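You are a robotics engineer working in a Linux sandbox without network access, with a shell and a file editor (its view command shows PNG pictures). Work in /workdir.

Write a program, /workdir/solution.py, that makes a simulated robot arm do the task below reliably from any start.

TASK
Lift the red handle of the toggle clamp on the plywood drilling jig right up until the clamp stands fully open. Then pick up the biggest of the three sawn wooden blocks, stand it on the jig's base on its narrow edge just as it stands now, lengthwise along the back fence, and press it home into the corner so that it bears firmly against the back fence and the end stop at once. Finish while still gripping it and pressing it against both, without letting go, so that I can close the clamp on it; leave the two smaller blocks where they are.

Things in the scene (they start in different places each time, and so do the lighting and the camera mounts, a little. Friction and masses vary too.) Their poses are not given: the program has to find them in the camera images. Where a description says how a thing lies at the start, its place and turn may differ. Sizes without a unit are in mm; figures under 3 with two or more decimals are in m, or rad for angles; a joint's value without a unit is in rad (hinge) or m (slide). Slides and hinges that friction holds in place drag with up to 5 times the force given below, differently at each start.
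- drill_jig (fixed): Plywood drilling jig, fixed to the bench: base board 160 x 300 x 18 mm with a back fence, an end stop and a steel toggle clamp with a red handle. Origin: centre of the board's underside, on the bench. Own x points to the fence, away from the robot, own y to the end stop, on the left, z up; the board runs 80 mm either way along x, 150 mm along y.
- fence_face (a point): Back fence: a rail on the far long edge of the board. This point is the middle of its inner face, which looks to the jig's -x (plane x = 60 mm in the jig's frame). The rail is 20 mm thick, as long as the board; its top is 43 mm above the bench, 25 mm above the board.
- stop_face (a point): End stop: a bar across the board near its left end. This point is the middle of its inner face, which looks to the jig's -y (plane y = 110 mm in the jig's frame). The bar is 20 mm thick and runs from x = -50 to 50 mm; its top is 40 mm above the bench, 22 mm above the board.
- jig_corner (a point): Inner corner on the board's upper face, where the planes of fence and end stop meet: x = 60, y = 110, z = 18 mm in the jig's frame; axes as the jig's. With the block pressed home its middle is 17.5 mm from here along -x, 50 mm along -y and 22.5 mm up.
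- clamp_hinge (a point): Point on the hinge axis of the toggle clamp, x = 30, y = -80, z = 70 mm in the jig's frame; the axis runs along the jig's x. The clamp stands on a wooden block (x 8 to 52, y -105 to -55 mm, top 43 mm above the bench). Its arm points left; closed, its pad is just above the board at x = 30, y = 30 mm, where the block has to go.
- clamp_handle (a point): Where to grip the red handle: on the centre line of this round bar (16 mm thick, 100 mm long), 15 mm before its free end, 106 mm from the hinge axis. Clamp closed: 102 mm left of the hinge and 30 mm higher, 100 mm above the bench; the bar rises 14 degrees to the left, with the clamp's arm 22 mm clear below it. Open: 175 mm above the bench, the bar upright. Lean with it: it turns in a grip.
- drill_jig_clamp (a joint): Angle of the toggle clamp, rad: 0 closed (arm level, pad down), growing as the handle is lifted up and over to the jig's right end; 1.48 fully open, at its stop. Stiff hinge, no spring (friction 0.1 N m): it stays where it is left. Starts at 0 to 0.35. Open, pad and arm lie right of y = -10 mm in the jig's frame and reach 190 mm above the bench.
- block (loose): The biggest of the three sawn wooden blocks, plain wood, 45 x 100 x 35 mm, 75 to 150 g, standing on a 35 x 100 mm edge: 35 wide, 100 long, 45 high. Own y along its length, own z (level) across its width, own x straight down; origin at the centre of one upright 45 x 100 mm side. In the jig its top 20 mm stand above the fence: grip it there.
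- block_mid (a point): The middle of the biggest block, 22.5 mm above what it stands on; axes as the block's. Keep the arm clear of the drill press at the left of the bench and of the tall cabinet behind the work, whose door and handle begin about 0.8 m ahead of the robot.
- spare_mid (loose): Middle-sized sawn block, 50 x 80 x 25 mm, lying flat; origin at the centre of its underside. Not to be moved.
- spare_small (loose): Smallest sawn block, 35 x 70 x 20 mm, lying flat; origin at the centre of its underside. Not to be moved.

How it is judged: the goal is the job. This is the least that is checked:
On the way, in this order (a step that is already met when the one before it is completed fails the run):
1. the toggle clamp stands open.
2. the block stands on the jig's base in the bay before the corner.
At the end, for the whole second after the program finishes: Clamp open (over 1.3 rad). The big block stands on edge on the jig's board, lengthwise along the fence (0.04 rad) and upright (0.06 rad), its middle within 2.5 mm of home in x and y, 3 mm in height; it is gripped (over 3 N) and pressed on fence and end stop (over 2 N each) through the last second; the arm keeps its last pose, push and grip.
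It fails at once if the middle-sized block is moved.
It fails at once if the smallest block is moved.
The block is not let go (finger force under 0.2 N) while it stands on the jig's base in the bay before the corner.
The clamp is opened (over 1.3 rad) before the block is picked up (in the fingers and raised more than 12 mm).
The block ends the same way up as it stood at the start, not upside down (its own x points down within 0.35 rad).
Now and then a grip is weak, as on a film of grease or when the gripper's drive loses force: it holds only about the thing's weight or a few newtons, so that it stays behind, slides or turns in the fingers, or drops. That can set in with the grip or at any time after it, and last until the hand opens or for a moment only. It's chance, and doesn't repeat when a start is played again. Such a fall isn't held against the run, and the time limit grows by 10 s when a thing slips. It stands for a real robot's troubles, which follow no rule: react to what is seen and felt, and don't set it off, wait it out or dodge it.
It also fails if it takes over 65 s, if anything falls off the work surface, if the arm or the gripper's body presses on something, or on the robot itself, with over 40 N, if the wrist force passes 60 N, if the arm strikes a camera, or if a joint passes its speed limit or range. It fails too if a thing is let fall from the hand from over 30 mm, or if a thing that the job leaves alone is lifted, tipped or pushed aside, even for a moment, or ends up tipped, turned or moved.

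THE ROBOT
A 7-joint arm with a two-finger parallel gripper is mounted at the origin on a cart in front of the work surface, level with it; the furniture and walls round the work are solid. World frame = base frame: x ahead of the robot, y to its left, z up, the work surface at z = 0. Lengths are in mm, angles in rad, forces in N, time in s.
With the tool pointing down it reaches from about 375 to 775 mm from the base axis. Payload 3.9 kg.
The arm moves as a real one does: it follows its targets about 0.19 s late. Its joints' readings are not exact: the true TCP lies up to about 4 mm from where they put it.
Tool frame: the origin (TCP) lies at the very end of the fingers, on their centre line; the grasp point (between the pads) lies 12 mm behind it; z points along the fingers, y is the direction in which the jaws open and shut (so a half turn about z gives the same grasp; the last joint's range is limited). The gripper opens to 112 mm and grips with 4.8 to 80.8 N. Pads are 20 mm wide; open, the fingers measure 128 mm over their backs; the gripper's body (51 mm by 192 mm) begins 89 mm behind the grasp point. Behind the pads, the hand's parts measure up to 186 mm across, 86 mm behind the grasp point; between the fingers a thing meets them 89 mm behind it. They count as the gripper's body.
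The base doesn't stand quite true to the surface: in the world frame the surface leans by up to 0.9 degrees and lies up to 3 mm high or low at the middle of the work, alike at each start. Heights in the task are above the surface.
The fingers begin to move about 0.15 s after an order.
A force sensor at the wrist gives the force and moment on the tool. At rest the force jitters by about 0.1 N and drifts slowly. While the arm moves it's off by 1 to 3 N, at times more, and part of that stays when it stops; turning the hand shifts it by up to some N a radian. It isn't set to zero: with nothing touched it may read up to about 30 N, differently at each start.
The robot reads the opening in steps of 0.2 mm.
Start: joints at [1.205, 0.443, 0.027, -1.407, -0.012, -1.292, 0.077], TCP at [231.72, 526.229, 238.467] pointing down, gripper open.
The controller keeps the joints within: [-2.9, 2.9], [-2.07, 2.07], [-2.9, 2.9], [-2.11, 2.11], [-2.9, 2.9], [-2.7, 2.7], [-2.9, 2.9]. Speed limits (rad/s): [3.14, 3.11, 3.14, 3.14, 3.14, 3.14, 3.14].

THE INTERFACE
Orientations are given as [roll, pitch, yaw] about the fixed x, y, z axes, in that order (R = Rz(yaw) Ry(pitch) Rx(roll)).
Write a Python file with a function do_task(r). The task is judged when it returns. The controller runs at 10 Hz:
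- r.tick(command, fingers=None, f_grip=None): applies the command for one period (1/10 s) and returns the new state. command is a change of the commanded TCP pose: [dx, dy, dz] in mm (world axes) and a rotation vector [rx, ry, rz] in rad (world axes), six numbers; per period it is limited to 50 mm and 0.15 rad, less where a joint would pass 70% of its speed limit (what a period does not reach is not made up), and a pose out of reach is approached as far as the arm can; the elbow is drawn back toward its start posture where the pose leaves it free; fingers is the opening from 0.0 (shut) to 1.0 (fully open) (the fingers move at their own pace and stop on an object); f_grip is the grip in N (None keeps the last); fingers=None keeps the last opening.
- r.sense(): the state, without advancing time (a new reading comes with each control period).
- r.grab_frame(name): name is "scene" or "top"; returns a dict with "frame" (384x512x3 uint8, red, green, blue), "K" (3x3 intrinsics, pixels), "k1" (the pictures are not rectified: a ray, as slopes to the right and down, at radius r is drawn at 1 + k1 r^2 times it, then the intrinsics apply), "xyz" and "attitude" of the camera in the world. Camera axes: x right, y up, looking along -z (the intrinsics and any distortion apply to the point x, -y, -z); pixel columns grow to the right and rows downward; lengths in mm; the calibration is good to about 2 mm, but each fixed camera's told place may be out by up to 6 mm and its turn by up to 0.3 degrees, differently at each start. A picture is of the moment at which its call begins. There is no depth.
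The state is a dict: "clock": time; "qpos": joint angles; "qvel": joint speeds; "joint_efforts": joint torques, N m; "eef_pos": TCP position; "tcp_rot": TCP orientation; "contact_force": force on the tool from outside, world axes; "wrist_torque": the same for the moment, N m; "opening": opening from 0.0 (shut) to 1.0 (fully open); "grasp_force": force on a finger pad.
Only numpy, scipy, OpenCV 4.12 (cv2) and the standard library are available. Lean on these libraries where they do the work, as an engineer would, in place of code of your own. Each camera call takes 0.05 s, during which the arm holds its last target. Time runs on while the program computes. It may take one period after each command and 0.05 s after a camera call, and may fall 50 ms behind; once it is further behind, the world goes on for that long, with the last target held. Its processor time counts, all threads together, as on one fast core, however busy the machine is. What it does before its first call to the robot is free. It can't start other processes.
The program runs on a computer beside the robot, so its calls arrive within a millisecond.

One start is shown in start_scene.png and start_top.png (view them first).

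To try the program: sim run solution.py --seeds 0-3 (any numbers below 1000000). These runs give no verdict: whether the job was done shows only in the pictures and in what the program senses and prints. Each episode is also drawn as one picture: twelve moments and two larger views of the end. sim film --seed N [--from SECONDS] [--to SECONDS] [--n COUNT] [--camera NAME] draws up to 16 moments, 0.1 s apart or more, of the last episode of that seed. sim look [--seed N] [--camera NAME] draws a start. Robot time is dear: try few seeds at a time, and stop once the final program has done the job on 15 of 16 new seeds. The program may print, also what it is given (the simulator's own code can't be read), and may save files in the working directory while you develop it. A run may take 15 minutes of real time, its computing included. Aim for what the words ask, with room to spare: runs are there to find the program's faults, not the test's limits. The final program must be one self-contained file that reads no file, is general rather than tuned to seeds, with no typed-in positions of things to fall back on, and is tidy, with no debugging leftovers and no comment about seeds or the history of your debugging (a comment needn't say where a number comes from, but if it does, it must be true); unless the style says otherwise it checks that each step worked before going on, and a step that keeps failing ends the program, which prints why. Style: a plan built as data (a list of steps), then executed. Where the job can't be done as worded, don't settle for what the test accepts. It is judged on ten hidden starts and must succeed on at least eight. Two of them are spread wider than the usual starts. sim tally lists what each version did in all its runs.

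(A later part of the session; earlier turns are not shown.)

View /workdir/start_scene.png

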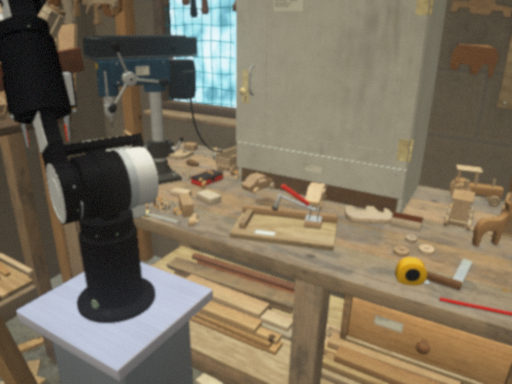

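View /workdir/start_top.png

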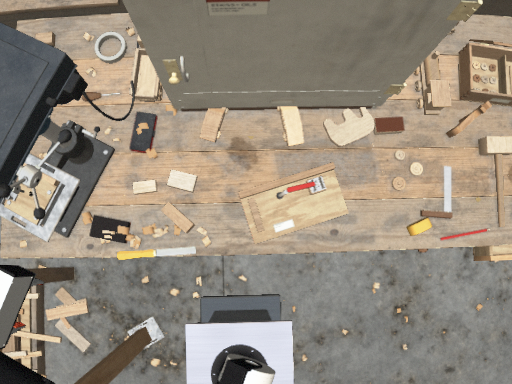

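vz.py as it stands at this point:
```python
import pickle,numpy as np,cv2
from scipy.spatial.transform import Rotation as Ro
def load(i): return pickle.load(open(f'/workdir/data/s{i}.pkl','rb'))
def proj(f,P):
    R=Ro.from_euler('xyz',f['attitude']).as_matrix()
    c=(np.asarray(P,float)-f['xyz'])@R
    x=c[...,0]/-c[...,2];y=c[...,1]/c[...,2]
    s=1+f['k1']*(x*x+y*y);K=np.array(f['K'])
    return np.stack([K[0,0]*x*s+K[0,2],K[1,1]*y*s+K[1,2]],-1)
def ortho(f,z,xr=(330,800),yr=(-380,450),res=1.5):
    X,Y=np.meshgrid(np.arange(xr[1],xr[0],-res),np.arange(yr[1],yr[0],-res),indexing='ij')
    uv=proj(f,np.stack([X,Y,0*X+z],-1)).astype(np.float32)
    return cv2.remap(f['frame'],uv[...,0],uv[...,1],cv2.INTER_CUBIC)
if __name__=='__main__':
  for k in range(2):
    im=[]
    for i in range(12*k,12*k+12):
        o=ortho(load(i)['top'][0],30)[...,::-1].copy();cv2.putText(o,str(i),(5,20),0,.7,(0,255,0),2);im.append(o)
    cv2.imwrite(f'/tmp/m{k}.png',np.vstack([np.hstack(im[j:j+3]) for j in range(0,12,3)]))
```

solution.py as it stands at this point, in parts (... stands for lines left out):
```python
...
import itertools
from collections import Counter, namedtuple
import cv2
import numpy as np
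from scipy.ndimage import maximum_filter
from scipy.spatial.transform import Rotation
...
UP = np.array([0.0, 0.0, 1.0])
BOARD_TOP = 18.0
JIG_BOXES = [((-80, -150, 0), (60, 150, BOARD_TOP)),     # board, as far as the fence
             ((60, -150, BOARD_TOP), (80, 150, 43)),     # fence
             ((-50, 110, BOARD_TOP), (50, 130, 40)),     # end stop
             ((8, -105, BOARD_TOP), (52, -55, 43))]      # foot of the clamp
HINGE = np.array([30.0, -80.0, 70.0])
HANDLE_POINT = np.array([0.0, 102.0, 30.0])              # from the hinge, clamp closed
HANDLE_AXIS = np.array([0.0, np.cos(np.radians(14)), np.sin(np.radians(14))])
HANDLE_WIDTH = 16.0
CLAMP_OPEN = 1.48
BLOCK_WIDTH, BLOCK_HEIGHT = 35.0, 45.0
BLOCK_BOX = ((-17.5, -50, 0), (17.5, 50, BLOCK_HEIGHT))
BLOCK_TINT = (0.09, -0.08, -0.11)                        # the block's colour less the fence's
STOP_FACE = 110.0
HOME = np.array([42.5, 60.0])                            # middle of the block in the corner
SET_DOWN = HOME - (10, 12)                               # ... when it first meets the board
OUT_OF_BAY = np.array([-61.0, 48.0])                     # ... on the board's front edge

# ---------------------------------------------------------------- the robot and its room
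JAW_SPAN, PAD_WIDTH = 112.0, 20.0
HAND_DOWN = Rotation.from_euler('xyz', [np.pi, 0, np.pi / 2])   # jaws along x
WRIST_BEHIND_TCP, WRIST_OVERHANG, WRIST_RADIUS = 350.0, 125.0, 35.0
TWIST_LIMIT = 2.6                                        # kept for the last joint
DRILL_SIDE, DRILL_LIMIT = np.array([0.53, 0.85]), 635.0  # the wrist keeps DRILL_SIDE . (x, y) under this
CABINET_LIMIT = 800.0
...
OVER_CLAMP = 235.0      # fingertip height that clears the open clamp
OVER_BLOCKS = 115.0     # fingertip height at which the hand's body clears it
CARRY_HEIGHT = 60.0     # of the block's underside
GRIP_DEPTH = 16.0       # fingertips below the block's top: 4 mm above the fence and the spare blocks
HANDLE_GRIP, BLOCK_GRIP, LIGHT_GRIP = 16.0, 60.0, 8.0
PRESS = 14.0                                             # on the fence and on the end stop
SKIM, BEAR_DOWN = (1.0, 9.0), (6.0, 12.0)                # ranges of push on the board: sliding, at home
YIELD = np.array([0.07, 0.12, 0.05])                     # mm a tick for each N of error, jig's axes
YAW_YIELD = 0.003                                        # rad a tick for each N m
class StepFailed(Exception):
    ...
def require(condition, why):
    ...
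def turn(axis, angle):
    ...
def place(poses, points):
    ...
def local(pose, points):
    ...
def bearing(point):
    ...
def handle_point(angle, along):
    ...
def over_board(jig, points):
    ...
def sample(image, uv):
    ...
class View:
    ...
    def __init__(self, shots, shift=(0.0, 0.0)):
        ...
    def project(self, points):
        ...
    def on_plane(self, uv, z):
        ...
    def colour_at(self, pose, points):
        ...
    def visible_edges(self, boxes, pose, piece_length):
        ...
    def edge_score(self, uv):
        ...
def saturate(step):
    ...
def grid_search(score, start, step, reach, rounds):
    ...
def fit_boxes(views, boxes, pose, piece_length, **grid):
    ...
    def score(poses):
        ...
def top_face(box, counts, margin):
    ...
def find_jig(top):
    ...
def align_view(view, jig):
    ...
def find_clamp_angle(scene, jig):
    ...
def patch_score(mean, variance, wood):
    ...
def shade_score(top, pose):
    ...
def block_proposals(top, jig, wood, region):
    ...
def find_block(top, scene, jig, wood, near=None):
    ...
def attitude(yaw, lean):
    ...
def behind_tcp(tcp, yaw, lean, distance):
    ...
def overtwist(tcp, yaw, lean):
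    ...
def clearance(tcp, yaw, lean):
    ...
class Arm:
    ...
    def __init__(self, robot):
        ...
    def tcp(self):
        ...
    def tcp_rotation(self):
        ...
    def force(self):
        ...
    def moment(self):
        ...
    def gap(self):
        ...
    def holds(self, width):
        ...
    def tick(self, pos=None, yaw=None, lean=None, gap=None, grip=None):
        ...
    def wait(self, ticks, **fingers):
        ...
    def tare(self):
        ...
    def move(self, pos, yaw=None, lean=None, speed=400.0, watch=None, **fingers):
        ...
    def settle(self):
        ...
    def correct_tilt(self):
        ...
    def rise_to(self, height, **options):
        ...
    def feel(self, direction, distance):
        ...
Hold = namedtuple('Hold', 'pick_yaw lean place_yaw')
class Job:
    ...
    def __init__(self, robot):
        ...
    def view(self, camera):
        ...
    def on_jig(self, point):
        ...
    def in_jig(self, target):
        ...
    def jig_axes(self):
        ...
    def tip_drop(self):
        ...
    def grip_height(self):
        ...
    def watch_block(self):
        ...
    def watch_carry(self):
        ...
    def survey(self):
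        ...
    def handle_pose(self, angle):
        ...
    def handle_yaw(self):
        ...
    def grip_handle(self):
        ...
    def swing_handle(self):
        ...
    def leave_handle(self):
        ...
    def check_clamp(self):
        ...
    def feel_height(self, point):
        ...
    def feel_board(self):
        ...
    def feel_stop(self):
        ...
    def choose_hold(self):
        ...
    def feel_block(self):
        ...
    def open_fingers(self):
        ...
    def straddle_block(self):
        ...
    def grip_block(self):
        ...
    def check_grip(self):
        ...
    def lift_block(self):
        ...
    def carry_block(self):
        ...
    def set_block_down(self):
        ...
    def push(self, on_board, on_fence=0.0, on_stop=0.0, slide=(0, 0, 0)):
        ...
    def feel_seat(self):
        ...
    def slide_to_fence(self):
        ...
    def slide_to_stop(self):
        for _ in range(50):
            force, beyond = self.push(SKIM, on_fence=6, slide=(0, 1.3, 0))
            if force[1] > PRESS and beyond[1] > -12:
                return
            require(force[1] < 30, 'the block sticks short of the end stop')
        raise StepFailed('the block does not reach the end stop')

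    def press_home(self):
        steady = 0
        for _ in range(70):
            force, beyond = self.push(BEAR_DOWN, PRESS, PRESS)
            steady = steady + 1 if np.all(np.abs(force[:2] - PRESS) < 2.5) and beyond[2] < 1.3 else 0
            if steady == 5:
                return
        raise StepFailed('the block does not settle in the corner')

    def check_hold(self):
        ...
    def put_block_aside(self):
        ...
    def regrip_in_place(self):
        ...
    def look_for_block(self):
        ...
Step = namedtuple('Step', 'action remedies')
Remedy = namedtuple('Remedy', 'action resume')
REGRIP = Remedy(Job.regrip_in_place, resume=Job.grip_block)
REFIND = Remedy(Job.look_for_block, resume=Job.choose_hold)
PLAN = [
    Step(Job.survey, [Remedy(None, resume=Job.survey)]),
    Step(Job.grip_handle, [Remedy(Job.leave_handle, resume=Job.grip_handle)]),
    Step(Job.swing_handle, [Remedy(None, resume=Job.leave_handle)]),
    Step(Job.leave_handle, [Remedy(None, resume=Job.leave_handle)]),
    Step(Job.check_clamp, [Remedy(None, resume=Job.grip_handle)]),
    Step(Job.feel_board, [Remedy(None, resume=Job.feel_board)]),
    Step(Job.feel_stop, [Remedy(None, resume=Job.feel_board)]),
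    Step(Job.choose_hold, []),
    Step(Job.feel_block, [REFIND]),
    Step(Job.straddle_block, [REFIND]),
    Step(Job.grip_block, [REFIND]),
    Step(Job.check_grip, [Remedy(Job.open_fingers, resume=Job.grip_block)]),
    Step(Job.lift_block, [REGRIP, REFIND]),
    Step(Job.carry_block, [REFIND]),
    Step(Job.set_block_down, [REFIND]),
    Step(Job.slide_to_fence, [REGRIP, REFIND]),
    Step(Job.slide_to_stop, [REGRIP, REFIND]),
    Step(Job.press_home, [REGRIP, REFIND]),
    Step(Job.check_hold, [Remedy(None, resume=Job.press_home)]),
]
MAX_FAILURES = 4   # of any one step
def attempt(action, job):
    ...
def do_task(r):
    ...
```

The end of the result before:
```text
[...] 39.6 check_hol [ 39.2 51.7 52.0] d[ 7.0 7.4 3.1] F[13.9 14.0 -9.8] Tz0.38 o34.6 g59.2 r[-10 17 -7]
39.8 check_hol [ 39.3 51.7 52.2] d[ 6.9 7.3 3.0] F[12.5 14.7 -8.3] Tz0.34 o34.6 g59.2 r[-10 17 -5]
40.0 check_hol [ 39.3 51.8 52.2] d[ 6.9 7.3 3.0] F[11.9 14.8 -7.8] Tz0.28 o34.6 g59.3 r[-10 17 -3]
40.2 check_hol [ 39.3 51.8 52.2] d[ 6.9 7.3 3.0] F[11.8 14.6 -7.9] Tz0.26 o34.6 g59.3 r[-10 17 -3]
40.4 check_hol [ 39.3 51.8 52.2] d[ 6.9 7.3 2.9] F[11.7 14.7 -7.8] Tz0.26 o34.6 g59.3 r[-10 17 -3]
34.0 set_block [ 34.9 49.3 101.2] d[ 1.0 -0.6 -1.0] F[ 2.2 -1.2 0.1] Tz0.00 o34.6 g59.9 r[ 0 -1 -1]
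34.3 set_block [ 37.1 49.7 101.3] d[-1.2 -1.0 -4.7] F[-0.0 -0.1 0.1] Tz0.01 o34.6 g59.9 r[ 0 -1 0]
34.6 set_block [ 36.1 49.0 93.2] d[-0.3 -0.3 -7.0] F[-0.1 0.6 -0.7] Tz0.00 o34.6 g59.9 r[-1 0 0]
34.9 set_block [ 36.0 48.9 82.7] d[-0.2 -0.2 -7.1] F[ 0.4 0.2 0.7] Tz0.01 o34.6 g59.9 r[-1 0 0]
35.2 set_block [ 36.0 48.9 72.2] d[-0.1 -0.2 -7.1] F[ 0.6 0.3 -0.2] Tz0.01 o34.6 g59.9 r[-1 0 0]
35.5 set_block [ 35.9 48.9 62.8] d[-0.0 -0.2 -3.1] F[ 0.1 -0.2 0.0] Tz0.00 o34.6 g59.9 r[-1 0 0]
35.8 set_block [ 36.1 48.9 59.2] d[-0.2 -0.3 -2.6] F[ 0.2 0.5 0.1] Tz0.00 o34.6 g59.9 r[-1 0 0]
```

```bash
cd /workdir; python3 - <<'E'
s=open('solution.py').read()
def rep(a,b):
    global s
    assert s.count(a)==1,a
    s=s.replace(a,b)
rep("""            steady = steady + 1 if np.all(np.abs(force[:2] - PRESS) < 2.5) and beyond[2] < 1.3 else 0
""","""            seated = beyond[2] < 1.3 and abs(self.arm.moment) < 0.35
            steady = steady + 1 if seated and np.all(np.abs(force[:2] - PRESS) < 2.5) else 0
""")
rep("""    def press_home(self):
""","""    def press_home(self):
        \"\"\"Build up both pushes until they are steady, with the block down and flush.\"\"\"
""")
open('solution.py','w').write(s)
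from vz import *
ims=[]
for s in (1,2,3,4,5,6,7,8,10,11,12,14,19,23,112,131):
    ft=pickle.load(open(f'logs/s{s}.pkl','rb'))[4]
    a=ortho(load(s)['top'][0],22,(380,720),(-20,420),1.2);b=ortho(ft,22,(380,720),(-20,420),1.2)
    g=lambda x:cv2.cvtColor(x,cv2.COLOR_RGB2GRAY)
    o=np.dstack([g(a),g(b),g(a)]);cv2.putText(o,str(s),(3,18),0,.6,(0,0,255),2);ims.append(o)
cv2.imwrite('/tmp/a.png',np.vstack([np.hstack(ims[j:j+4]) for j in range(0,16,4)]))
E
sed -n '/=== the arm/,$p' solution.py; awk 'length>120' solution.py
```

View /tmp/a.png

```text
# ================================================================ the arm
def attitude(yaw, lean):
    """The hand with its jaws along yaw's x, leaned about them so that the wrist goes to yaw's -y."""
    return turn('z', yaw) * turn('x', lean) * HAND_DOWN


def behind_tcp(tcp, yaw, lean, distance):
    return tcp - attitude(yaw, lean).apply(UP) * distance


def overtwist(tcp, yaw, lean):
    """By how much a pose would turn the last joint beyond TWIST_LIMIT."""
    twist = bearing(behind_tcp(tcp, yaw, lean, WRIST_BEHIND_TCP)) - yaw - np.pi / 2
    return max(0.0, abs(twist) - TWIST_LIMIT)


def clearance(tcp, yaw, lean):
    """Room left by the wrist and the hand's body toward the drill press and the cabinet."""
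    wrist = behind_tcp(tcp, yaw, lean, WRIST_BEHIND_TCP)
    overhang = place(np.r_[wrist, bearing(wrist)], (WRIST_RADIUS, WRIST_OVERHANG, 0))
    body = max(behind_tcp(tcp, yaw, lean, h)[0] for h in (100, 210)) + 96 * abs(np.cos(yaw)) + 26 * abs(np.sin(yaw))
    return min(DRILL_LIMIT - DRILL_SIDE @ overhang[:2], CABINET_LIMIT - max(body, wrist[0] + 50))


class Arm:
    """Keeps the commanded pose (pos, yaw, lean) and moves it."""

    def __init__(self, robot):
        self.robot, self.state = robot, robot.sense()
        self.pos, self.lean = self.tcp, 0.0
        self.yaw = self.state['tcp_rot'][2] - np.pi / 2
        self.rotation = self.tcp_rotation
        self.trim = np.zeros(3)       # rotation vector that makes up for the wrist's give under load
        self.force_zero, self.moment_zero = self.state['contact_force'], self.state['wrist_torque']

    @property
    def tcp(self):
        return np.array(self.state['eef_pos'], float)

    @property
    def tcp_rotation(self):
        return Rotation.from_euler('xyz', self.state['tcp_rot'])

    @property
    def force(self):
        """The force with which the hand pushes, since the last tare."""
        return np.subtract(self.force_zero, self.state['contact_force'])

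    @property
    def moment(self):
        """The moment with which the hand twists about its own axis, upward positive, since the last tare."""
        return np.subtract(self.state['wrist_torque'], self.moment_zero) @ self.rotation.apply(UP)

    @property
    def gap(self):
        return self.state['opening'] * JAW_SPAN

    def holds(self, width):
        return abs(self.gap - width) < 4

    def tick(self, pos=None, yaw=None, lean=None, gap=None, grip=None):
        pos = self.pos if pos is None else np.array(pos, float)
        self.yaw = self.yaw if yaw is None else yaw
        self.lean = self.lean if lean is None else lean
        rotation = Rotation.from_rotvec(self.trim) * attitude(self.yaw, self.lean)
        command = np.r_[pos - self.pos, (rotation * self.rotation.inv()).as_rotvec()]
        self.state = self.robot.tick(command, fingers=None if gap is None else gap / JAW_SPAN, f_grip=grip)
        self.pos, self.rotation = pos, rotation

    def wait(self, ticks, **fingers):
        for _ in range(ticks):
            self.tick(**fingers)

    def tare(self):
        readings = []
        for _ in range(2):
            self.tick()
            readings.append([self.state['contact_force'], self.state['wrist_torque']])
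        self.force_zero, self.moment_zero = np.mean(readings, 0)

    def move(self, pos, yaw=None, lean=None, speed=400.0, watch=None, **fingers):
        """A straight move with smooth ends; watch() may break it off by raising StepFailed."""
        start = np.r_[self.pos, self.yaw, self.lean]
        change = np.r_[pos, self.yaw if yaw is None else yaw, self.lean if lean is None else lean] - start
        seconds = 1.5 * max(np.linalg.norm(change[:3]) / speed, np.linalg.norm(change[3:]) / 1.4)
        for t in np.linspace(0, 1, int(10 * seconds) + 4)[1:]:
            pose = start + t * t * (3 - 2 * t) * change
            self.trim = self.trim * (1 - t)
            self.tick(pose[:3], pose[3], pose[4], **fingers)
            require(np.linalg.norm(self.force) < 35, 'the hand ran into something')
            if watch:
                watch()

    def settle(self):
        """Wait until the free hand has come to rest at its target."""
        for count in range(15):
            before = self.tcp
            self.tick()
            if count > 1 and np.linalg.norm(self.tcp - before) < 0.6 and np.linalg.norm(self.tcp - self.pos) < 2:
                return
        if np.linalg.norm(self.tcp - self.pos) > 4:
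            self.pos, self.rotation = self.tcp, self.tcp_rotation
            raise StepFailed('the arm does not reach its target')

    def correct_tilt(self):
        error = (attitude(self.yaw, self.lean) * self.tcp_rotation.inv()).as_rotvec()
        self.trim = np.clip(self.trim + 0.1 * error * (1, 1, 0), -0.03, 0.03)

    def rise_to(self, height, **options):
        if self.pos[2] < height:
            self.move(np.r_[self.pos[:2], height], **options)

    def feel(self, direction, distance):
        """Creep along a direction until the hand pushes on something; the TCP there, or None."""
        for _ in range(int(distance)):
            self.tick(self.pos + direction)
            if self.force @ direction > 3:
                return self.tcp
        return None


# ================================================================ the steps
Hold = namedtuple('Hold', 'pick_yaw lean place_yaw')


class Job:
    """What is known of the scene, and the steps of the work. Each step checks its own result."""

    def __init__(self, robot):
        self.robot, self.arm = robot, Arm(robot)
        self.jig = self.block = self.clamp_angle = self.wood = self.hold = None   # as seen
        self.scene_shift = (0.0, 0.0)
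        self.offset = np.zeros(3)     # where the arm feels things less where the cameras see them
        self.block_top = None         # TCP height at which the block's top is felt
        self.last_held = None         # where the block was when it left the fingers
        self.seat_height = None       # TCP height at which the gripped block stands on the board

    def view(self, camera):
        shots = [self.robot.grab_frame(camera) for _ in range(2)]
        return View(shots, self.scene_shift if camera == 'scene' else (0.0, 0.0))

    def on_jig(self, point):
        """A point of the jig's frame as a target for the arm."""
        return place(self.jig, point) + self.offset

    def in_jig(self, target):
        return local(self.jig, target - self.offset)

    @property
    def jig_axes(self):
        return turn('z', self.jig[3]).as_matrix()

    @property
    def tip_drop(self):
        """How far a leaning fingertip's corner lies below the TCP."""
        return PAD_WIDTH / 2 * abs(np.sin(self.hold.lean))

    @property
    def grip_height(self):
        """Of the TCP above the gripped block's underside."""
        return BLOCK_HEIGHT - GRIP_DEPTH + self.tip_drop

    def watch_block(self):
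        require(self.arm.holds(BLOCK_WIDTH), 'the block slipped out of the fingers')

    def watch_carry(self):
        self.watch_block()
        require(np.linalg.norm(self.arm.force) < 20, 'the block caught on something')

    # ------------------------------------------------------------ looking
    def survey(self):
        top, scene = self.view('top'), self.view('scene')
        self.jig = find_jig(top)
        align_view(scene, self.jig)
        self.scene_shift = scene.shift
        self.clamp_angle = find_clamp_angle(scene, self.jig)
        self.wood = np.median(top.colour_at(self.jig, top_face(JIG_BOXES[1], (2, 30), 6)), 0) + BLOCK_TINT
        self.block = find_block(top, scene, self.jig, self.wood)

    # ------------------------------------------------------------ the clamp
    def handle_pose(self, angle):
        """TCP and lean for holding the handle; the hand leans with it, and it turns in the pads for the rest."""
        lean = 0.3 * (angle - 0.9)
        tcp = self.on_jig(handle_point(angle, -8.0)) + 8 * attitude(self.jig[3], lean).apply(UP)
        return tcp, lean

    def handle_yaw(self):
        """Jaws along the hinge, whichever way round suits the last joint."""
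        ends = [self.handle_pose(angle) for angle in (self.clamp_angle, CLAMP_OPEN)]
        return min((self.jig[3], self.jig[3] - np.pi), key=lambda yaw: abs(yaw - self.arm.yaw)
                   + 100 * max(overtwist(tcp, yaw, 0) for tcp, _ in ends))

    def grip_handle(self):
        arm, yaw = self.arm, self.handle_yaw()
        tcp, lean = self.handle_pose(self.clamp_angle)
        signed_lean = lean * np.cos(yaw - self.jig[3])
        above = behind_tcp(tcp, yaw, signed_lean, (OVER_CLAMP - tcp[2]) / np.cos(lean))
        arm.move(above, yaw, signed_lean, speed=480, gap=56, grip=10)
        arm.move(tcp, speed=250)
        arm.settle()
        arm.tare()
        across = self.jig_axes[:, 0]
        for gap in np.r_[np.arange(44, 8, -4), np.zeros(5)]:
            arm.tick(arm.pos - across * np.clip(0.1 * arm.force @ across, -2, 2), gap=gap)
        require(arm.holds(HANDLE_WIDTH), 'the fingers missed the handle')
        self.offset = self.offset + across * ((arm.tcp - tcp) @ across)

    def swing_handle(self):
        """Follow the handle's arc, giving way across it, until the clamp is felt at its stop."""
        arm, across = self.arm, self.jig_axes[:, 0]
        side = np.cos(arm.yaw - self.jig[3])
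        give = arm.pos - self.handle_pose(self.clamp_angle)[0]
        angle = self.clamp_angle
        while angle < CLAMP_OPEN + 0.25:
            angle += 0.035 if angle < CLAMP_OPEN - 0.05 else 0.015
            outward = self.jig_axes @ (handle_point(angle, 0.0) - HINGE)
            outward /= np.linalg.norm(outward)
            for axis in (across, outward):
                give -= axis * np.clip(0.05 * arm.force @ axis, -1, 1)
            tcp, lean = self.handle_pose(angle)
            arm.tick(tcp + give, lean=lean * side, grip=HANDLE_GRIP)
            require(arm.holds(HANDLE_WIDTH), 'the handle slipped out of the fingers')
            require(np.linalg.norm(arm.force) < 35, 'the handle jams')
            if angle > CLAMP_OPEN and arm.force @ np.cross(across, outward) > 12:
                break

    def leave_handle(self):
        """Let go, draw back, and see where the handle stands."""
        arm = self.arm
        arm.wait(3, gap=56)
        arm.move(behind_tcp(arm.pos, arm.yaw, arm.lean, max(0.0, OVER_CLAMP - arm.pos[2])), speed=300)
        arm.wait(1)
        self.clamp_angle = find_clamp_angle(self.view('scene'), self.jig)

    def check_clamp(self):
        require(self.clamp_angle > CLAMP_OPEN - 0.07, f'the clamp stands at only {self.clamp_angle:.2f} rad')

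    # ------------------------------------------------------------ taking the block
    def feel_height(self, point):
        """Touch down with shut fingers on a surface expected at a point; the TCP's height there."""
        arm = self.arm
        arm.move(point + UP * 11, speed=350)
        arm.settle()
        arm.tare()
        touch = arm.feel(-UP, 23)
        require(touch is not None, 'nothing is felt at the expected height')
        arm.tick(arm.pos + UP * 5)
        while arm.tcp[2] < touch[2] + 1 and arm.pos[2] < touch[2] + 20:
            arm.tick(arm.pos + UP * 2)
        return touch[2]

    def feel_board(self):
        spot = self.on_jig((15, STOP_FACE - PAD_WIDTH / 2 - 17, BOARD_TOP))
        self.arm.rise_to(OVER_CLAMP)
        self.arm.move(np.r_[spot[:2], OVER_CLAMP], lean=0, gap=0, grip=20)
        self.offset = self.offset + UP * (self.feel_height(spot) - spot[2])

    def feel_stop(self):
        arm, along = self.arm, self.jig_axes[:, 1]
        spot = self.on_jig((15, STOP_FACE - PAD_WIDTH / 2, BOARD_TOP + 9))
        arm.move(spot - 12 * along)
        arm.tare()
        touch = arm.feel(along, 30)
        require(touch is not None, 'the end stop is not felt')
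        self.offset = self.offset + along * ((touch - spot) @ along)
        arm.move(touch - 8 * along)

    def choose_hold(self):
        """Lean as little as keeps the arm clear, and turn the hand as little as the last joint allows.

        At the jig the hand must not lean toward the open clamp, so a leaning hand turns the block end for end.
        """
        spot, yaw = self.block[:3] + self.offset, self.block[3]
        lean = max(np.linspace(-0.5, 0.5, 51), key=lambda a: min(clearance(spot, yaw, a), 15) - 30 * abs(a))
        require(clearance(spot, yaw, lean) > -15, 'the block is too near the drill press or the cabinet')
        home = self.on_jig(np.r_[HOME, 0])
        holds = [Hold(yaw + i * np.pi, lean * (-1) ** i, self.jig[3] + j * np.pi)
                 for i, j in itertools.product((-2, -1, 0, 1), (-1, 0)) if lean * (-1) ** (i + j) < 0.07]
        self.hold = min(holds, key=lambda h: abs(h.pick_yaw - self.arm.yaw) + 2 * abs(h.place_yaw - h.pick_yaw)
                        + 100 * (overtwist(spot, h.pick_yaw, h.lean) + overtwist(home, h.place_yaw, h.lean)))

    def feel_block(self):
        arm = self.arm
        top = self.block[:3] + self.offset + UP * (BLOCK_HEIGHT + self.tip_drop)
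        arm.rise_to(OVER_BLOCKS)
        arm.move(np.r_[top[:2], arm.pos[2]], self.hold.pick_yaw, self.hold.lean, gap=0, grip=20)
        self.block_top = self.feel_height(top)
        require(self.block_top > top[2] - 7, 'the block is too low to be standing on its edge')

    def open_fingers(self):
        self.arm.wait(6, gap=60)

    def straddle_block(self):
        arm = self.arm
        self.open_fingers()
        arm.move(np.r_[arm.pos[:2], self.block_top - GRIP_DEPTH], speed=60,
                 watch=lambda: require(-arm.force[2] < 10, 'the fingers do not pass beside the block'))
        arm.settle()

    def grip_block(self):
        arm = self.arm
        for gap in np.arange(50, 14, -5):
            arm.tick(gap=gap, grip=LIGHT_GRIP)
        arm.wait(3, gap=0, grip=BLOCK_GRIP)
        require(arm.holds(BLOCK_WIDTH), f'the fingers closed to {arm.gap:.0f} mm, not on the block')

    def check_grip(self):
        require(self.arm.state['grasp_force'] > 0.7 * BLOCK_GRIP, 'the grip is weak')

    def lift_block(self):
        arm = self.arm
        in_front_of_corner = self.block[2] > 0 and 30 < local(self.jig, self.block[:3])[1] < 66
        lift = 12.0 if in_front_of_corner else CARRY_HEIGHT - self.block[2]
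        arm.move(arm.pos + UP * lift, speed=100, watch=self.watch_block)
        arm.tare()
        self.watch_block()
        self.check_grip()

    # ------------------------------------------------------------ seating the block
    def carry_block(self):
        spot = self.on_jig(np.r_[SET_DOWN, 0])
        self.arm.move(np.r_[spot[:2], self.arm.pos[2]], self.hold.place_yaw, speed=300, watch=self.watch_carry)

    def set_block_down(self):
        """Lower it onto the board. If it has crept down or turned in the fingers, press it level again."""
        arm = self.arm
        level = self.on_jig((0, 0, BOARD_TOP))[2] + self.grip_height
        arm.wait(3)
        arm.tare()
        while arm.pos[2] > level + 7 and -arm.force[2] < 6:
            arm.tick(arm.pos - UP * min(3.5, arm.pos[2] - level - 6))
            self.watch_block()
        touch = arm.feel(-UP, arm.pos[2] - level + 6)
        self.watch_block()
        require(touch is not None, 'the block gives way in the fingers')
        if touch[2] > level + 1.8:
            arm.wait(2, grip=LIGHT_GRIP)
            while arm.tcp[2] > level + 1.3:
                require(-arm.force[2] < 30, 'the block does not come down onto the board')
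                arm.tick(arm.pos - 0.8 * UP)
            arm.tick(np.r_[arm.pos[:2], arm.tcp[2] - 1])
            arm.wait(3, grip=BLOCK_GRIP)
        self.seat_height = arm.tcp[2]
        arm.tick(np.r_[arm.pos[:2], self.seat_height + 0.5])

    def push(self, on_board, on_fence=0.0, on_stop=0.0, slide=(0, 0, 0)):
        """One tick of steering toward these pushes, or of sliding along an axis of the jig given a speed.

        The block is kept upright and on the board, and may turn until it lies flush.
        Returns the pushes felt, and how far the hand is beyond its place at home, in the jig's axes.
        """
        arm = self.arm
        force = arm.force @ self.jig_axes
        extra = np.clip(6 * (arm.tcp[2] - self.seat_height - 0.7), 0, 14)   # to bring a lifted block down
        wanted = (on_fence, on_stop, -np.clip(-force[2], *(extra + np.array(on_board))))
        step = np.where(slide, slide, np.clip(YIELD * (wanted - force), -1, 1))
        arm.correct_tilt()
        arm.tick(arm.pos + self.jig_axes @ step, arm.yaw - YAW_YIELD * np.clip(arm.moment, -0.5, 0.5))
        return self.feel_seat()

    def feel_seat(self):
        arm = self.arm
        beyond = np.r_[self.in_jig(arm.tcp)[:2] - HOME, arm.tcp[2] - self.seat_height]
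        self.watch_block()
        require(arm.state['grasp_force'] > BLOCK_GRIP / 4, 'the grip has gone weak')
        require(beyond[1] < 18 and beyond[2] > -2.5, 'the fingers slide on the block')
        require(beyond[0] < 8, 'the fence is not felt')
        return arm.force @ self.jig_axes, beyond

    def slide_to_fence(self):
        for _ in range(40):
            force, beyond = self.push(SKIM, slide=(1, 0, 0))
            if force[0] > 7 and beyond[0] > -4:
                return
            require(force[0] < 25, 'the block sticks short of the fence')
        raise StepFailed('the block does not reach the fence')

    def slide_to_stop(self):
        for _ in range(50):
            force, beyond = self.push(SKIM, on_fence=6, slide=(0, 1.3, 0))
            if force[1] > PRESS and beyond[1] > -12:
                return
            require(force[1] < 30, 'the block sticks short of the end stop')
        raise StepFailed('the block does not reach the end stop')

    def press_home(self):
        """Build up both pushes until they are steady, with the block down and flush."""
        steady = 0
        for _ in range(70):
            force, beyond = self.push(BEAR_DOWN, PRESS, PRESS)
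            seated = beyond[2] < 1.3 and abs(self.arm.moment) < 0.35
            steady = steady + 1 if seated and np.all(np.abs(force[:2] - PRESS) < 2.5) else 0
            if steady == 5:
                return
        raise StepFailed('the block does not settle in the corner')

    def check_hold(self):
        """With the arm's target held still, the block must stay put and pressed."""
        before = self.arm.tcp
        self.arm.wait(10)
        force, beyond = self.feel_seat()
        require(np.all(force[:2] > 0.65 * PRESS), 'the pushes do not last')
        require(np.linalg.norm(self.arm.tcp - before) < 1, 'the hand creeps')
        require(beyond[2] < 1.8, 'the block has ridden up off the board')

    # ------------------------------------------------------------ after a mishap
    def put_block_aside(self):
        """Stand the block, if it is still held, where it may be let go, which is never in the bay."""
        arm = self.arm
        self.last_held = arm.tcp
        arm.wait(2)
        if arm.holds(BLOCK_WIDTH):
            here = self.in_jig(arm.tcp)
            if over_board(self.jig, arm.tcp - self.offset) and 20 < here[1] < 90:
                # Fingers that are beyond home have slid along the block by that much.
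                slid = max(0.0, here[1] - HOME[1])
                self.block = np.r_[place(self.jig, np.r_[OUT_OF_BAY, BOARD_TOP]), self.jig[3]]
                self.block_top = self.offset[2] + BOARD_TOP + BLOCK_HEIGHT + self.tip_drop
                self.hold = self.hold._replace(pick_yaw=self.hold.place_yaw)
                arm.tick(arm.tcp + UP)
                spot = self.on_jig(np.r_[OUT_OF_BAY + (0, slid), 0])
            else:
                spot = self.block[:3] + self.offset
            arm.move(np.r_[spot[:2], arm.pos[2]], self.hold.pick_yaw, speed=160)
            lowest = self.block_top - GRIP_DEPTH
            while arm.holds(BLOCK_WIDTH) and arm.pos[2] > lowest and -arm.force[2] < 10:
                arm.tick(arm.pos - UP * min(4.0, arm.pos[2] - lowest + 0.1))
            arm.wait(2)
            self.last_held = arm.tcp
        still_held = arm.holds(BLOCK_WIDTH)
        self.open_fingers()
        return still_held

    def regrip_in_place(self):
        """Put the block aside and bring the open fingers to its middle again."""
        self.watch_block()
        require(self.put_block_aside(), 'the block was lost on the way')
        self.arm.move(np.r_[(self.block[:3] + self.offset)[:2], self.block_top - GRIP_DEPTH], speed=60)
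        self.arm.settle()

    def look_for_block(self):
        """Put the block aside, swing the arm to the right, out of the cameras' way, and find the block anew."""
        arm = self.arm
        self.put_block_aside()
        arm.rise_to(OVER_CLAMP)
        aside = bearing(self.last_held) - 0.65
        yaw = arm.yaw + aside - bearing(arm.pos)
        arm.move(place((0, 0, OVER_CLAMP, aside), (470, 0, 0)), yaw, 0, speed=480, gap=0)
        arm.wait(2)
        self.block = find_block(self.view('top'), self.view('scene'), self.jig, self.wood, self.last_held)


# ================================================================ the plan
# When a step fails, its remedies are tried in turn, and the plan goes on where the one that worked says.
Step = namedtuple('Step', 'action remedies')
Remedy = namedtuple('Remedy', 'action resume')
REGRIP = Remedy(Job.regrip_in_place, resume=Job.grip_block)
REFIND = Remedy(Job.look_for_block, resume=Job.choose_hold)
PLAN = [
    Step(Job.survey, [Remedy(None, resume=Job.survey)]),
    Step(Job.grip_handle, [Remedy(Job.leave_handle, resume=Job.grip_handle)]),
    Step(Job.swing_handle, [Remedy(None, resume=Job.leave_handle)]),
    Step(Job.leave_handle, [Remedy(None, resume=Job.leave_handle)]),
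    Step(Job.check_clamp, [Remedy(None, resume=Job.grip_handle)]),
    Step(Job.feel_board, [Remedy(None, resume=Job.feel_board)]),
    Step(Job.feel_stop, [Remedy(None, resume=Job.feel_board)]),
    Step(Job.choose_hold, []),
    Step(Job.feel_block, [REFIND]),
    Step(Job.straddle_block, [REFIND]),
    Step(Job.grip_block, [REFIND]),
    Step(Job.check_grip, [Remedy(Job.open_fingers, resume=Job.grip_block)]),
    Step(Job.lift_block, [REGRIP, REFIND]),
    Step(Job.carry_block, [REFIND]),
    Step(Job.set_block_down, [REFIND]),
    Step(Job.slide_to_fence, [REGRIP, REFIND]),
    Step(Job.slide_to_stop, [REGRIP, REFIND]),
    Step(Job.press_home, [REGRIP, REFIND]),
    Step(Job.check_hold, [Remedy(None, resume=Job.press_home)]),
]
MAX_FAILURES = 4   # of any one step


def attempt(action, job):
    """Carry out an action and tell whether it worked; if not, print why."""
    try:
        action(job)
    except StepFailed as why:
        print(f'{action.__name__} failed: {why}')
        return False
    return True


def do_task(r):
    job, failures, index = Job(r), Counter(), 0
    actions = [step.action for step in PLAN]
    while index < len(PLAN):
        step = PLAN[index]
        if attempt(step.action, job):
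            index += 1
            continue
        failures[index] += 1
        remedies = step.remedies if failures[index] < MAX_FAILURES else []
        remedy = next((m for m in remedies if m.action is None or attempt(m.action, job)), None)
        if remedy is None:
            print(f'Giving up: {step.action.__name__} has failed {failures[index]} time(s) and no remedy is left.')
            return
        index = actions.index(remedy.resume)
    print('Done: the clamp is open and the block is held against the fence and the end stop.')
```

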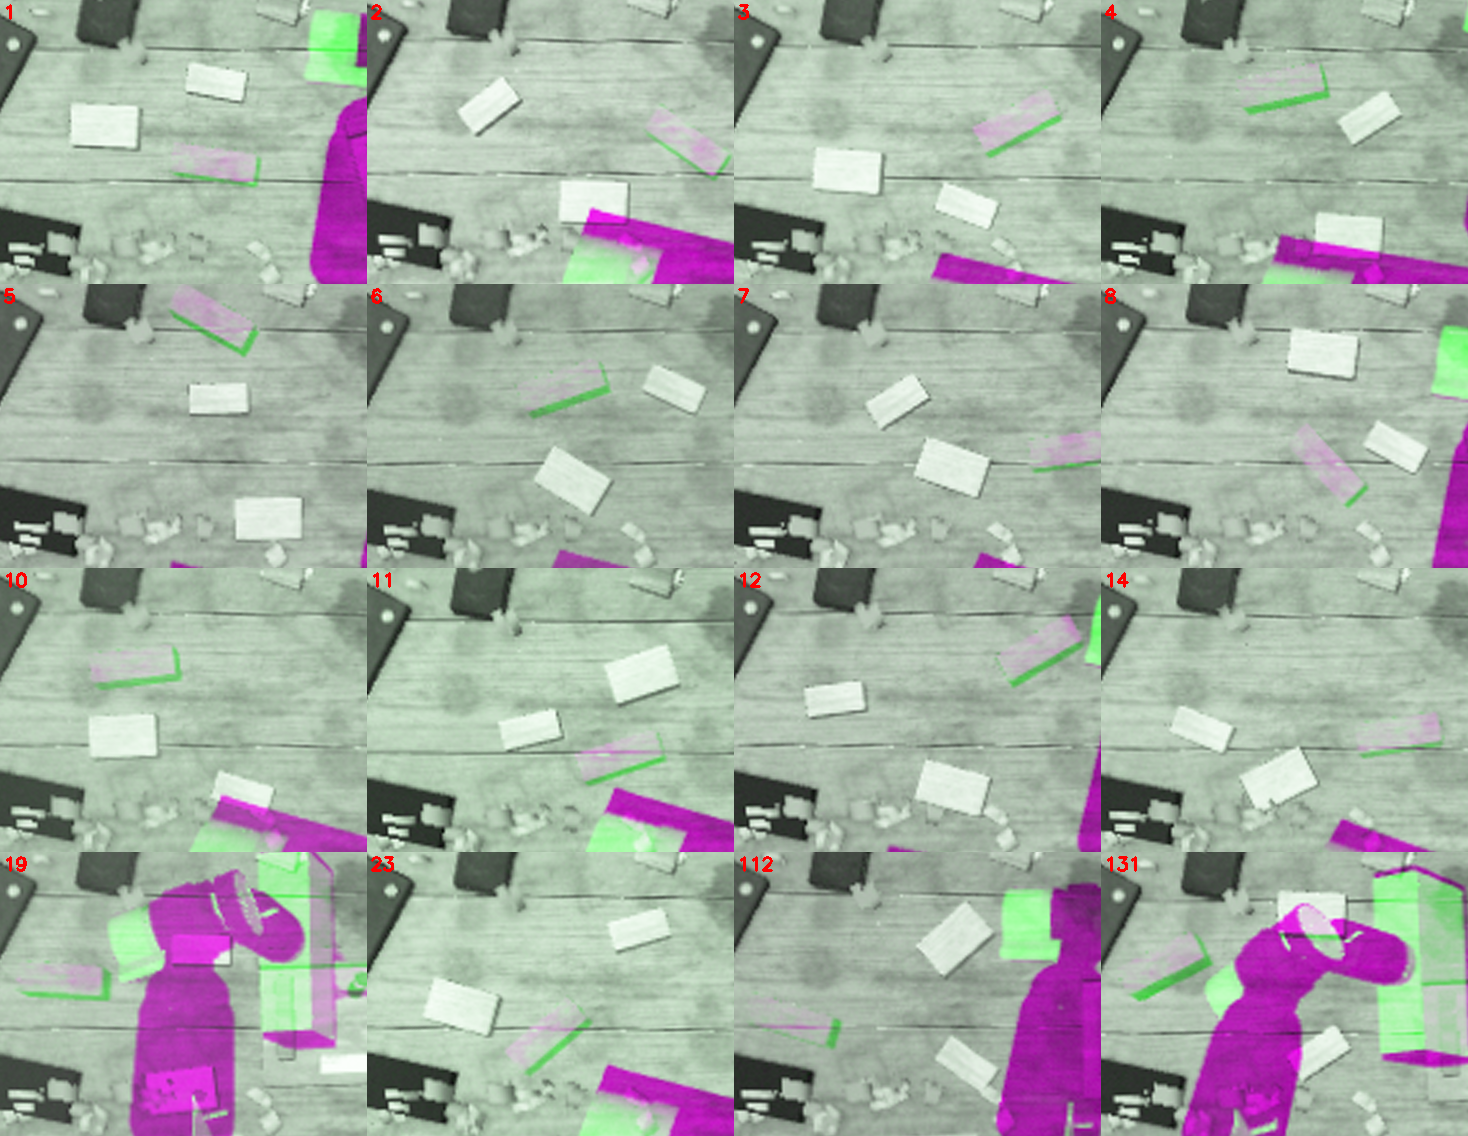

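```bash
cd /workdir; python3 - <<'E'
s=open('solution.py').read()
def rep(a,b):
    global s
    assert s.count(a)==1,a
    s=s.replace(a,b)
rep("def rise_to(self, height, **options):","def rise_to(self, height):")
rep("height], **options)","height])")
rep("""        self.jig = self.block = self.clamp_angle = self.wood = self.hold = None   # as seen
        self.scene_shift = (0.0, 0.0)
        self.offset = np.zeros(3)     # where the arm feels things less where the cameras see them
""","""        self.jig = self.block = self.clamp_angle = self.wood = None   # as seen
        self.scene_shift = (0.0, 0.0)
        self.offset = np.zeros(3)     # a thing's place as felt minus its place as seen
        self.hold = None              # how the hand takes and places the block
""")
rep("# the block's colour less the fence's","# the block's colour minus the fence's")
open('solution.py','w').write(s)
E
sim run solution.py --seeds 2000-2007 | sed 's/(forces smoothed.*limit)//'
```

```text
seed 2000: ran (39.93 s, 1.83 s of it while the program computed)
  peaks : {'wrist_N': 26.61, 'joint_speed': 0.38}
  printed:
    Done: the clamp is open and the block is held against the fence and the end stop.
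seed 2001: ran (39.58 s, 1.57 s of it while the program computed)
  peaks : {'wrist_N': 25.14, 'joint_speed': 0.43}
  printed:
    Done: the clamp is open and the block is held against the fence and the end stop.
seed 2002: ran (39.21 s, 1.21 s of it while the program computed)
  peaks : {'wrist_N': 26.27, 'joint_speed': 0.36}
  printed:
    Done: the clamp is open and the block is held against the fence and the end stop.
seed 2003: ran (39.25 s, 1.45 s of it while the program computed)
  peaks : {'wrist_N': 31.53, 'joint_speed': 0.46}
  printed:
    Done: the clamp is open and the block is held against the fence and the end stop.
seed 2004: ran (43.53 s, 1.43 s of it while the program computed)
  peaks : {'wrist_N': 28.51, 'joint_speed': 0.37}
  printed:
    check_grip failed: the grip is weak
    Done: the clamp is open and the block is held against the fence and the end stop.
seed 2005: ran (44.4 s, 1.3 s of it while the program computed)
  peaks : {'wrist_N': 30.08, 'joint_speed': 0.37}
  printed:
    check_grip failed: the grip is weak
    Done: the clamp is open and the block is held against the fence and the end stop.
seed 2006: ran (40.19 s, 1.29 s of it while the program computed)
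  peaks : {'wrist_N': 26.26, 'joint_speed': 0.35}
  printed:
    Done: the clamp is open and the block is held against the fence and the end stop.
seed 2007: ran (40.17 s, 1.17 s of it while the program computed)
  peaks : {'wrist_N': 26.77, 'joint_speed': 0.38}
  printed:
    Done: the clamp is open and the block is held against the fence and the end stop.
seed 2000 drawn, picture: /workdir/pics/film_94_2000.png
seed 2001 drawn, picture: /workdir/pics/film_94_2001.png
seed 2002 drawn, picture: /workdir/pics/film_94_2002.png
seed 2003 drawn, picture: /workdir/pics/film_94_2003.png
seed 2004 drawn, picture: /workdir/pics/film_94_2004.png
seed 2005 drawn, picture: /workdir/pics/film_94_2005.png
seed 2006 drawn, picture: /workdir/pics/film_94_2006.png
seed 2007 drawn, picture: /workdir/pics/film_94_2007.png
8 run
```

```bash
cd /workdir; sim run solution.py --seeds 2008-2015 | sed 's/(forces smoothed.*limit)//' | grep -v drawn; python3 - <<'E'
import cv2,glob,numpy as np
ims=[]
for s in range(2000,2016):
    a=cv2.imread(glob.glob(f'pics/film_*_{s}.png')[-1])
    o=cv2.resize(a[835:985,770:1030],None,fx=1.8,fy=1.8,interpolation=cv2.INTER_CUBIC);o=(255*(o/255.)**.75).astype(np.uint8);cv2.putText(o,str(s),(3,18),0,.6,(0,255,0),2);ims.append(o)
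cv2.imwrite('/tmp/a.png',np.vstack([np.hstack(ims[j:j+4]) for j in range(0,16,4)]))
E
sim tally | tail -30
```

View /tmp/a.png

```text
seed 2008: ran (42.57 s, 1.87 s of it while the program computed)
  peaks : {'wrist_N': 23.73, 'joint_speed': 0.34}
  printed:
    Done: the clamp is open and the block is held against the fence and the end stop.
seed 2009: ran (44.18 s, 1.38 s of it while the program computed)
  peaks : {'wrist_N': 24.05, 'joint_speed': 0.47}
  printed:
    Done: the clamp is open and the block is held against the fence and the end stop.
seed 2010: ran (42.71 s, 1.21 s of it while the program computed)
  peaks : {'wrist_N': 26.93, 'joint_speed': 0.4}
  printed:
    Done: the clamp is open and the block is held against the fence and the end stop.
seed 2011: ran (40.57 s, 1.37 s of it while the program computed)
  peaks : {'wrist_N': 27.49, 'joint_speed': 0.47}
  printed:
    Done: the clamp is open and the block is held against the fence and the end stop.
seed 2012: ran (41.83 s, 1.03 s of it while the program computed)
  peaks : {'wrist_N': 27.55, 'joint_speed': 0.36}
  printed:
    Done: the clamp is open and the block is held against the fence and the end stop.
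seed 2013: ran (40.62 s, 1.82 s of it while the program computed)
  peaks : {'wrist_N': 28.92, 'joint_speed': 0.42}
  printed:
    Done: the clamp is open and the block is held against the fence and the end stop.
seed 2014: ran (39.99 s, 1.19 s of it while the program computed)
  peaks : {'wrist_N': 28.73, 'joint_speed': 0.38}
  printed:
    Done: the clamp is open and the block is held against the fence and the end stop.
seed 2015: ran (41.17 s, 1.27 s of it while the program computed)
  peaks : {'wrist_N': 26.51, 'joint_speed': 0.38}
  printed:
    Done: the clamp is open and the block is held against the fence and the end stop.
8 run
versions 1-3: 65 runs
version 4, exp.py: 1 runs, on seeds 19; peak wrist force 1 N, highest fall 0 mm, largest shift of a thing to be left alone 0 mm
version 5, dev.py: 1 runs, on seeds 0; peak wrist force 32 N, highest fall 2 mm, largest shift of a thing to be left alone 0 mm
version 6, dev.py: 2 runs, on seeds 14,19; peak wrist force 37 N, highest fall 0 mm, largest shift of a thing to be left alone 0 mm
version 7, dev.py: 2 runs, on seeds 14,19; peak wrist force 28 N, highest fall 0 mm, largest shift of a thing to be left alone 0 mm
version 8, dev.py: 4 runs, on seeds 5,8,10,23; peak wrist force 34 N, highest fall 0 mm, largest shift of a thing to be left alone 0 mm
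version 9, dev.py: 5 runs, on seeds 1-4,10; peak wrist force 28 N, highest fall 0 mm, largest shift of a thing to be left alone 0 mm
version 10, dev.py: 1 runs, on seeds 6; peak wrist force 30 N, highest fall 0 mm, largest shift of a thing to be left alone 0 mm
version 11, dev.py: 1 runs, on seeds 7; peak wrist force 29 N, highest fall 40 mm, largest shift of a thing to be left alone 0 mm
version 12, dev.py: 1 runs, on seeds 11; peak wrist force 37 N, highest fall 0 mm, largest shift of a thing to be left alone 0 mm
version 13, dev.py: 1 runs, on seeds 12; peak wrist force 31 N, highest fall 24 mm, largest shift of a thing to be left alone 0 mm
version 14, dev.py: 2 runs, on seeds 112,131; peak wrist force 30 N, highest fall 0 mm, largest shift of a thing to be left alone 0 mm
version 15, solution.py as it stands: 16 runs, on seeds 2000-2015; peak wrist force 32 N, highest fall 0 mm, largest shift of a thing to be left alone 0 mm
```

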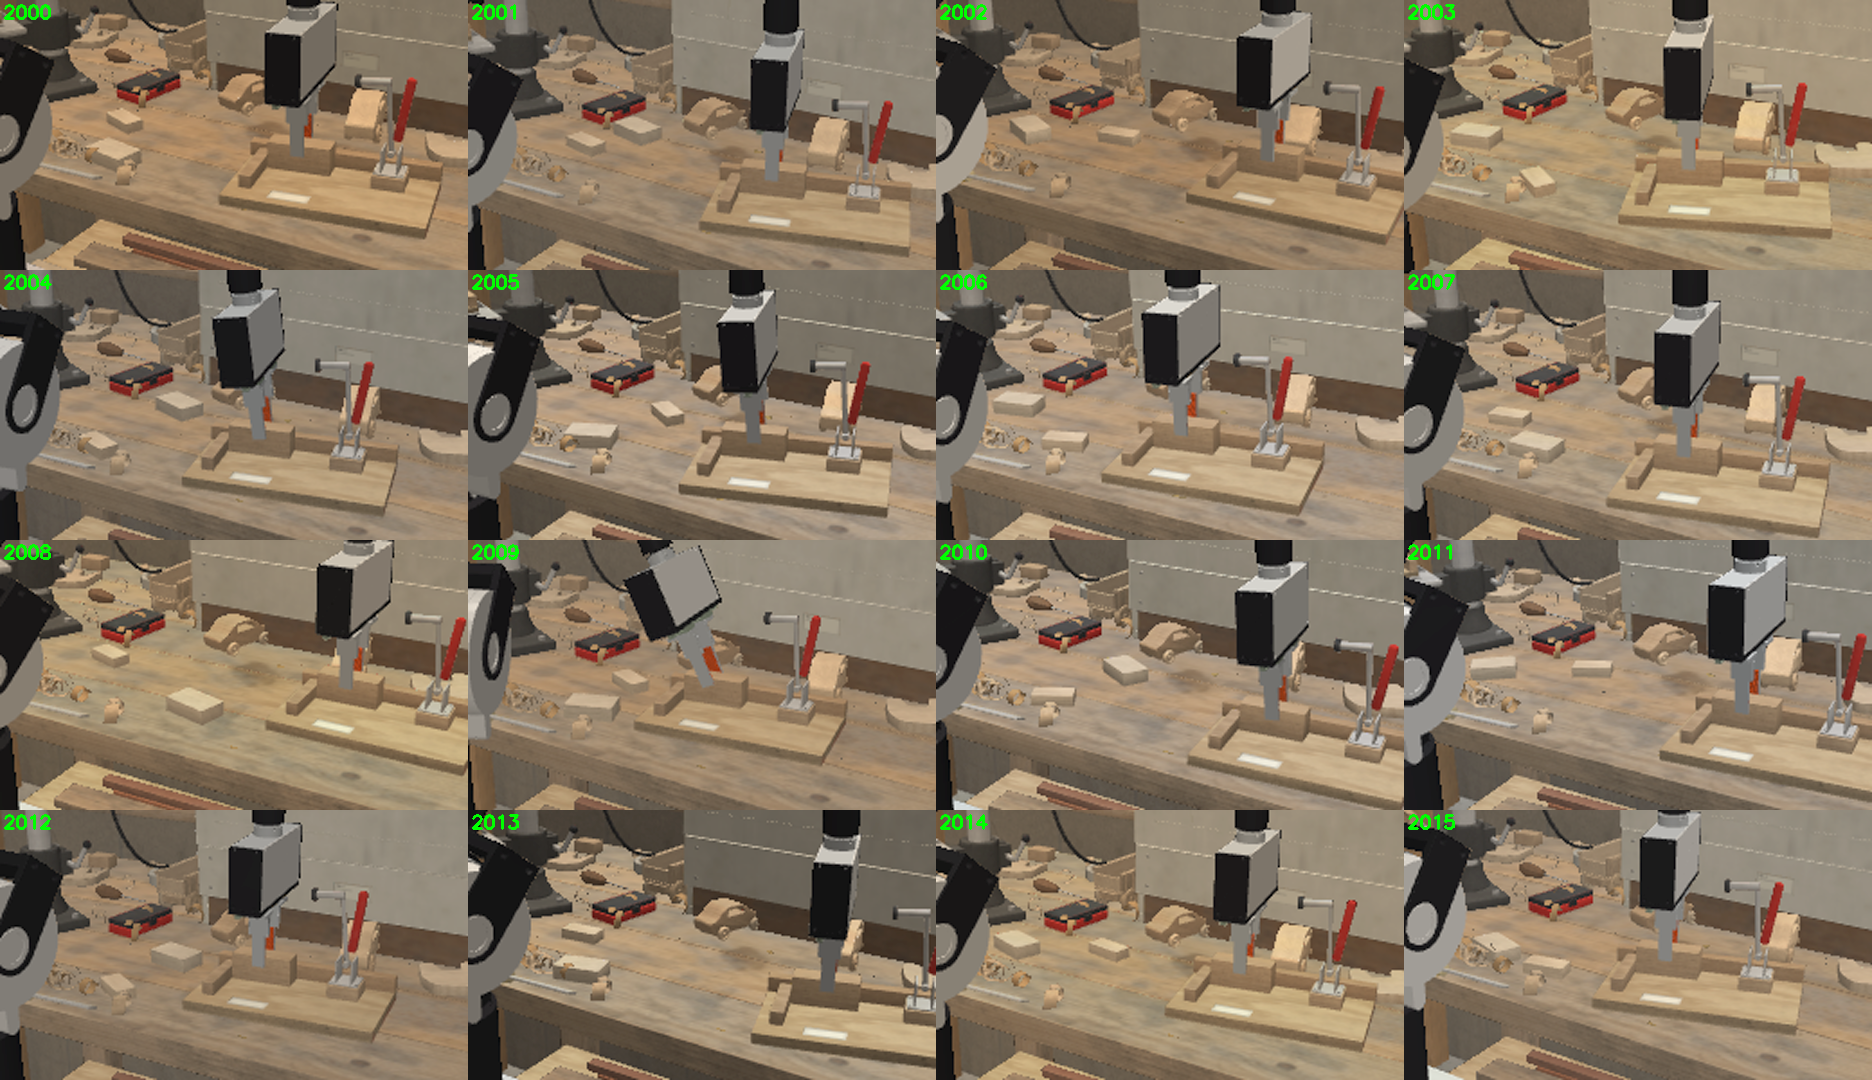

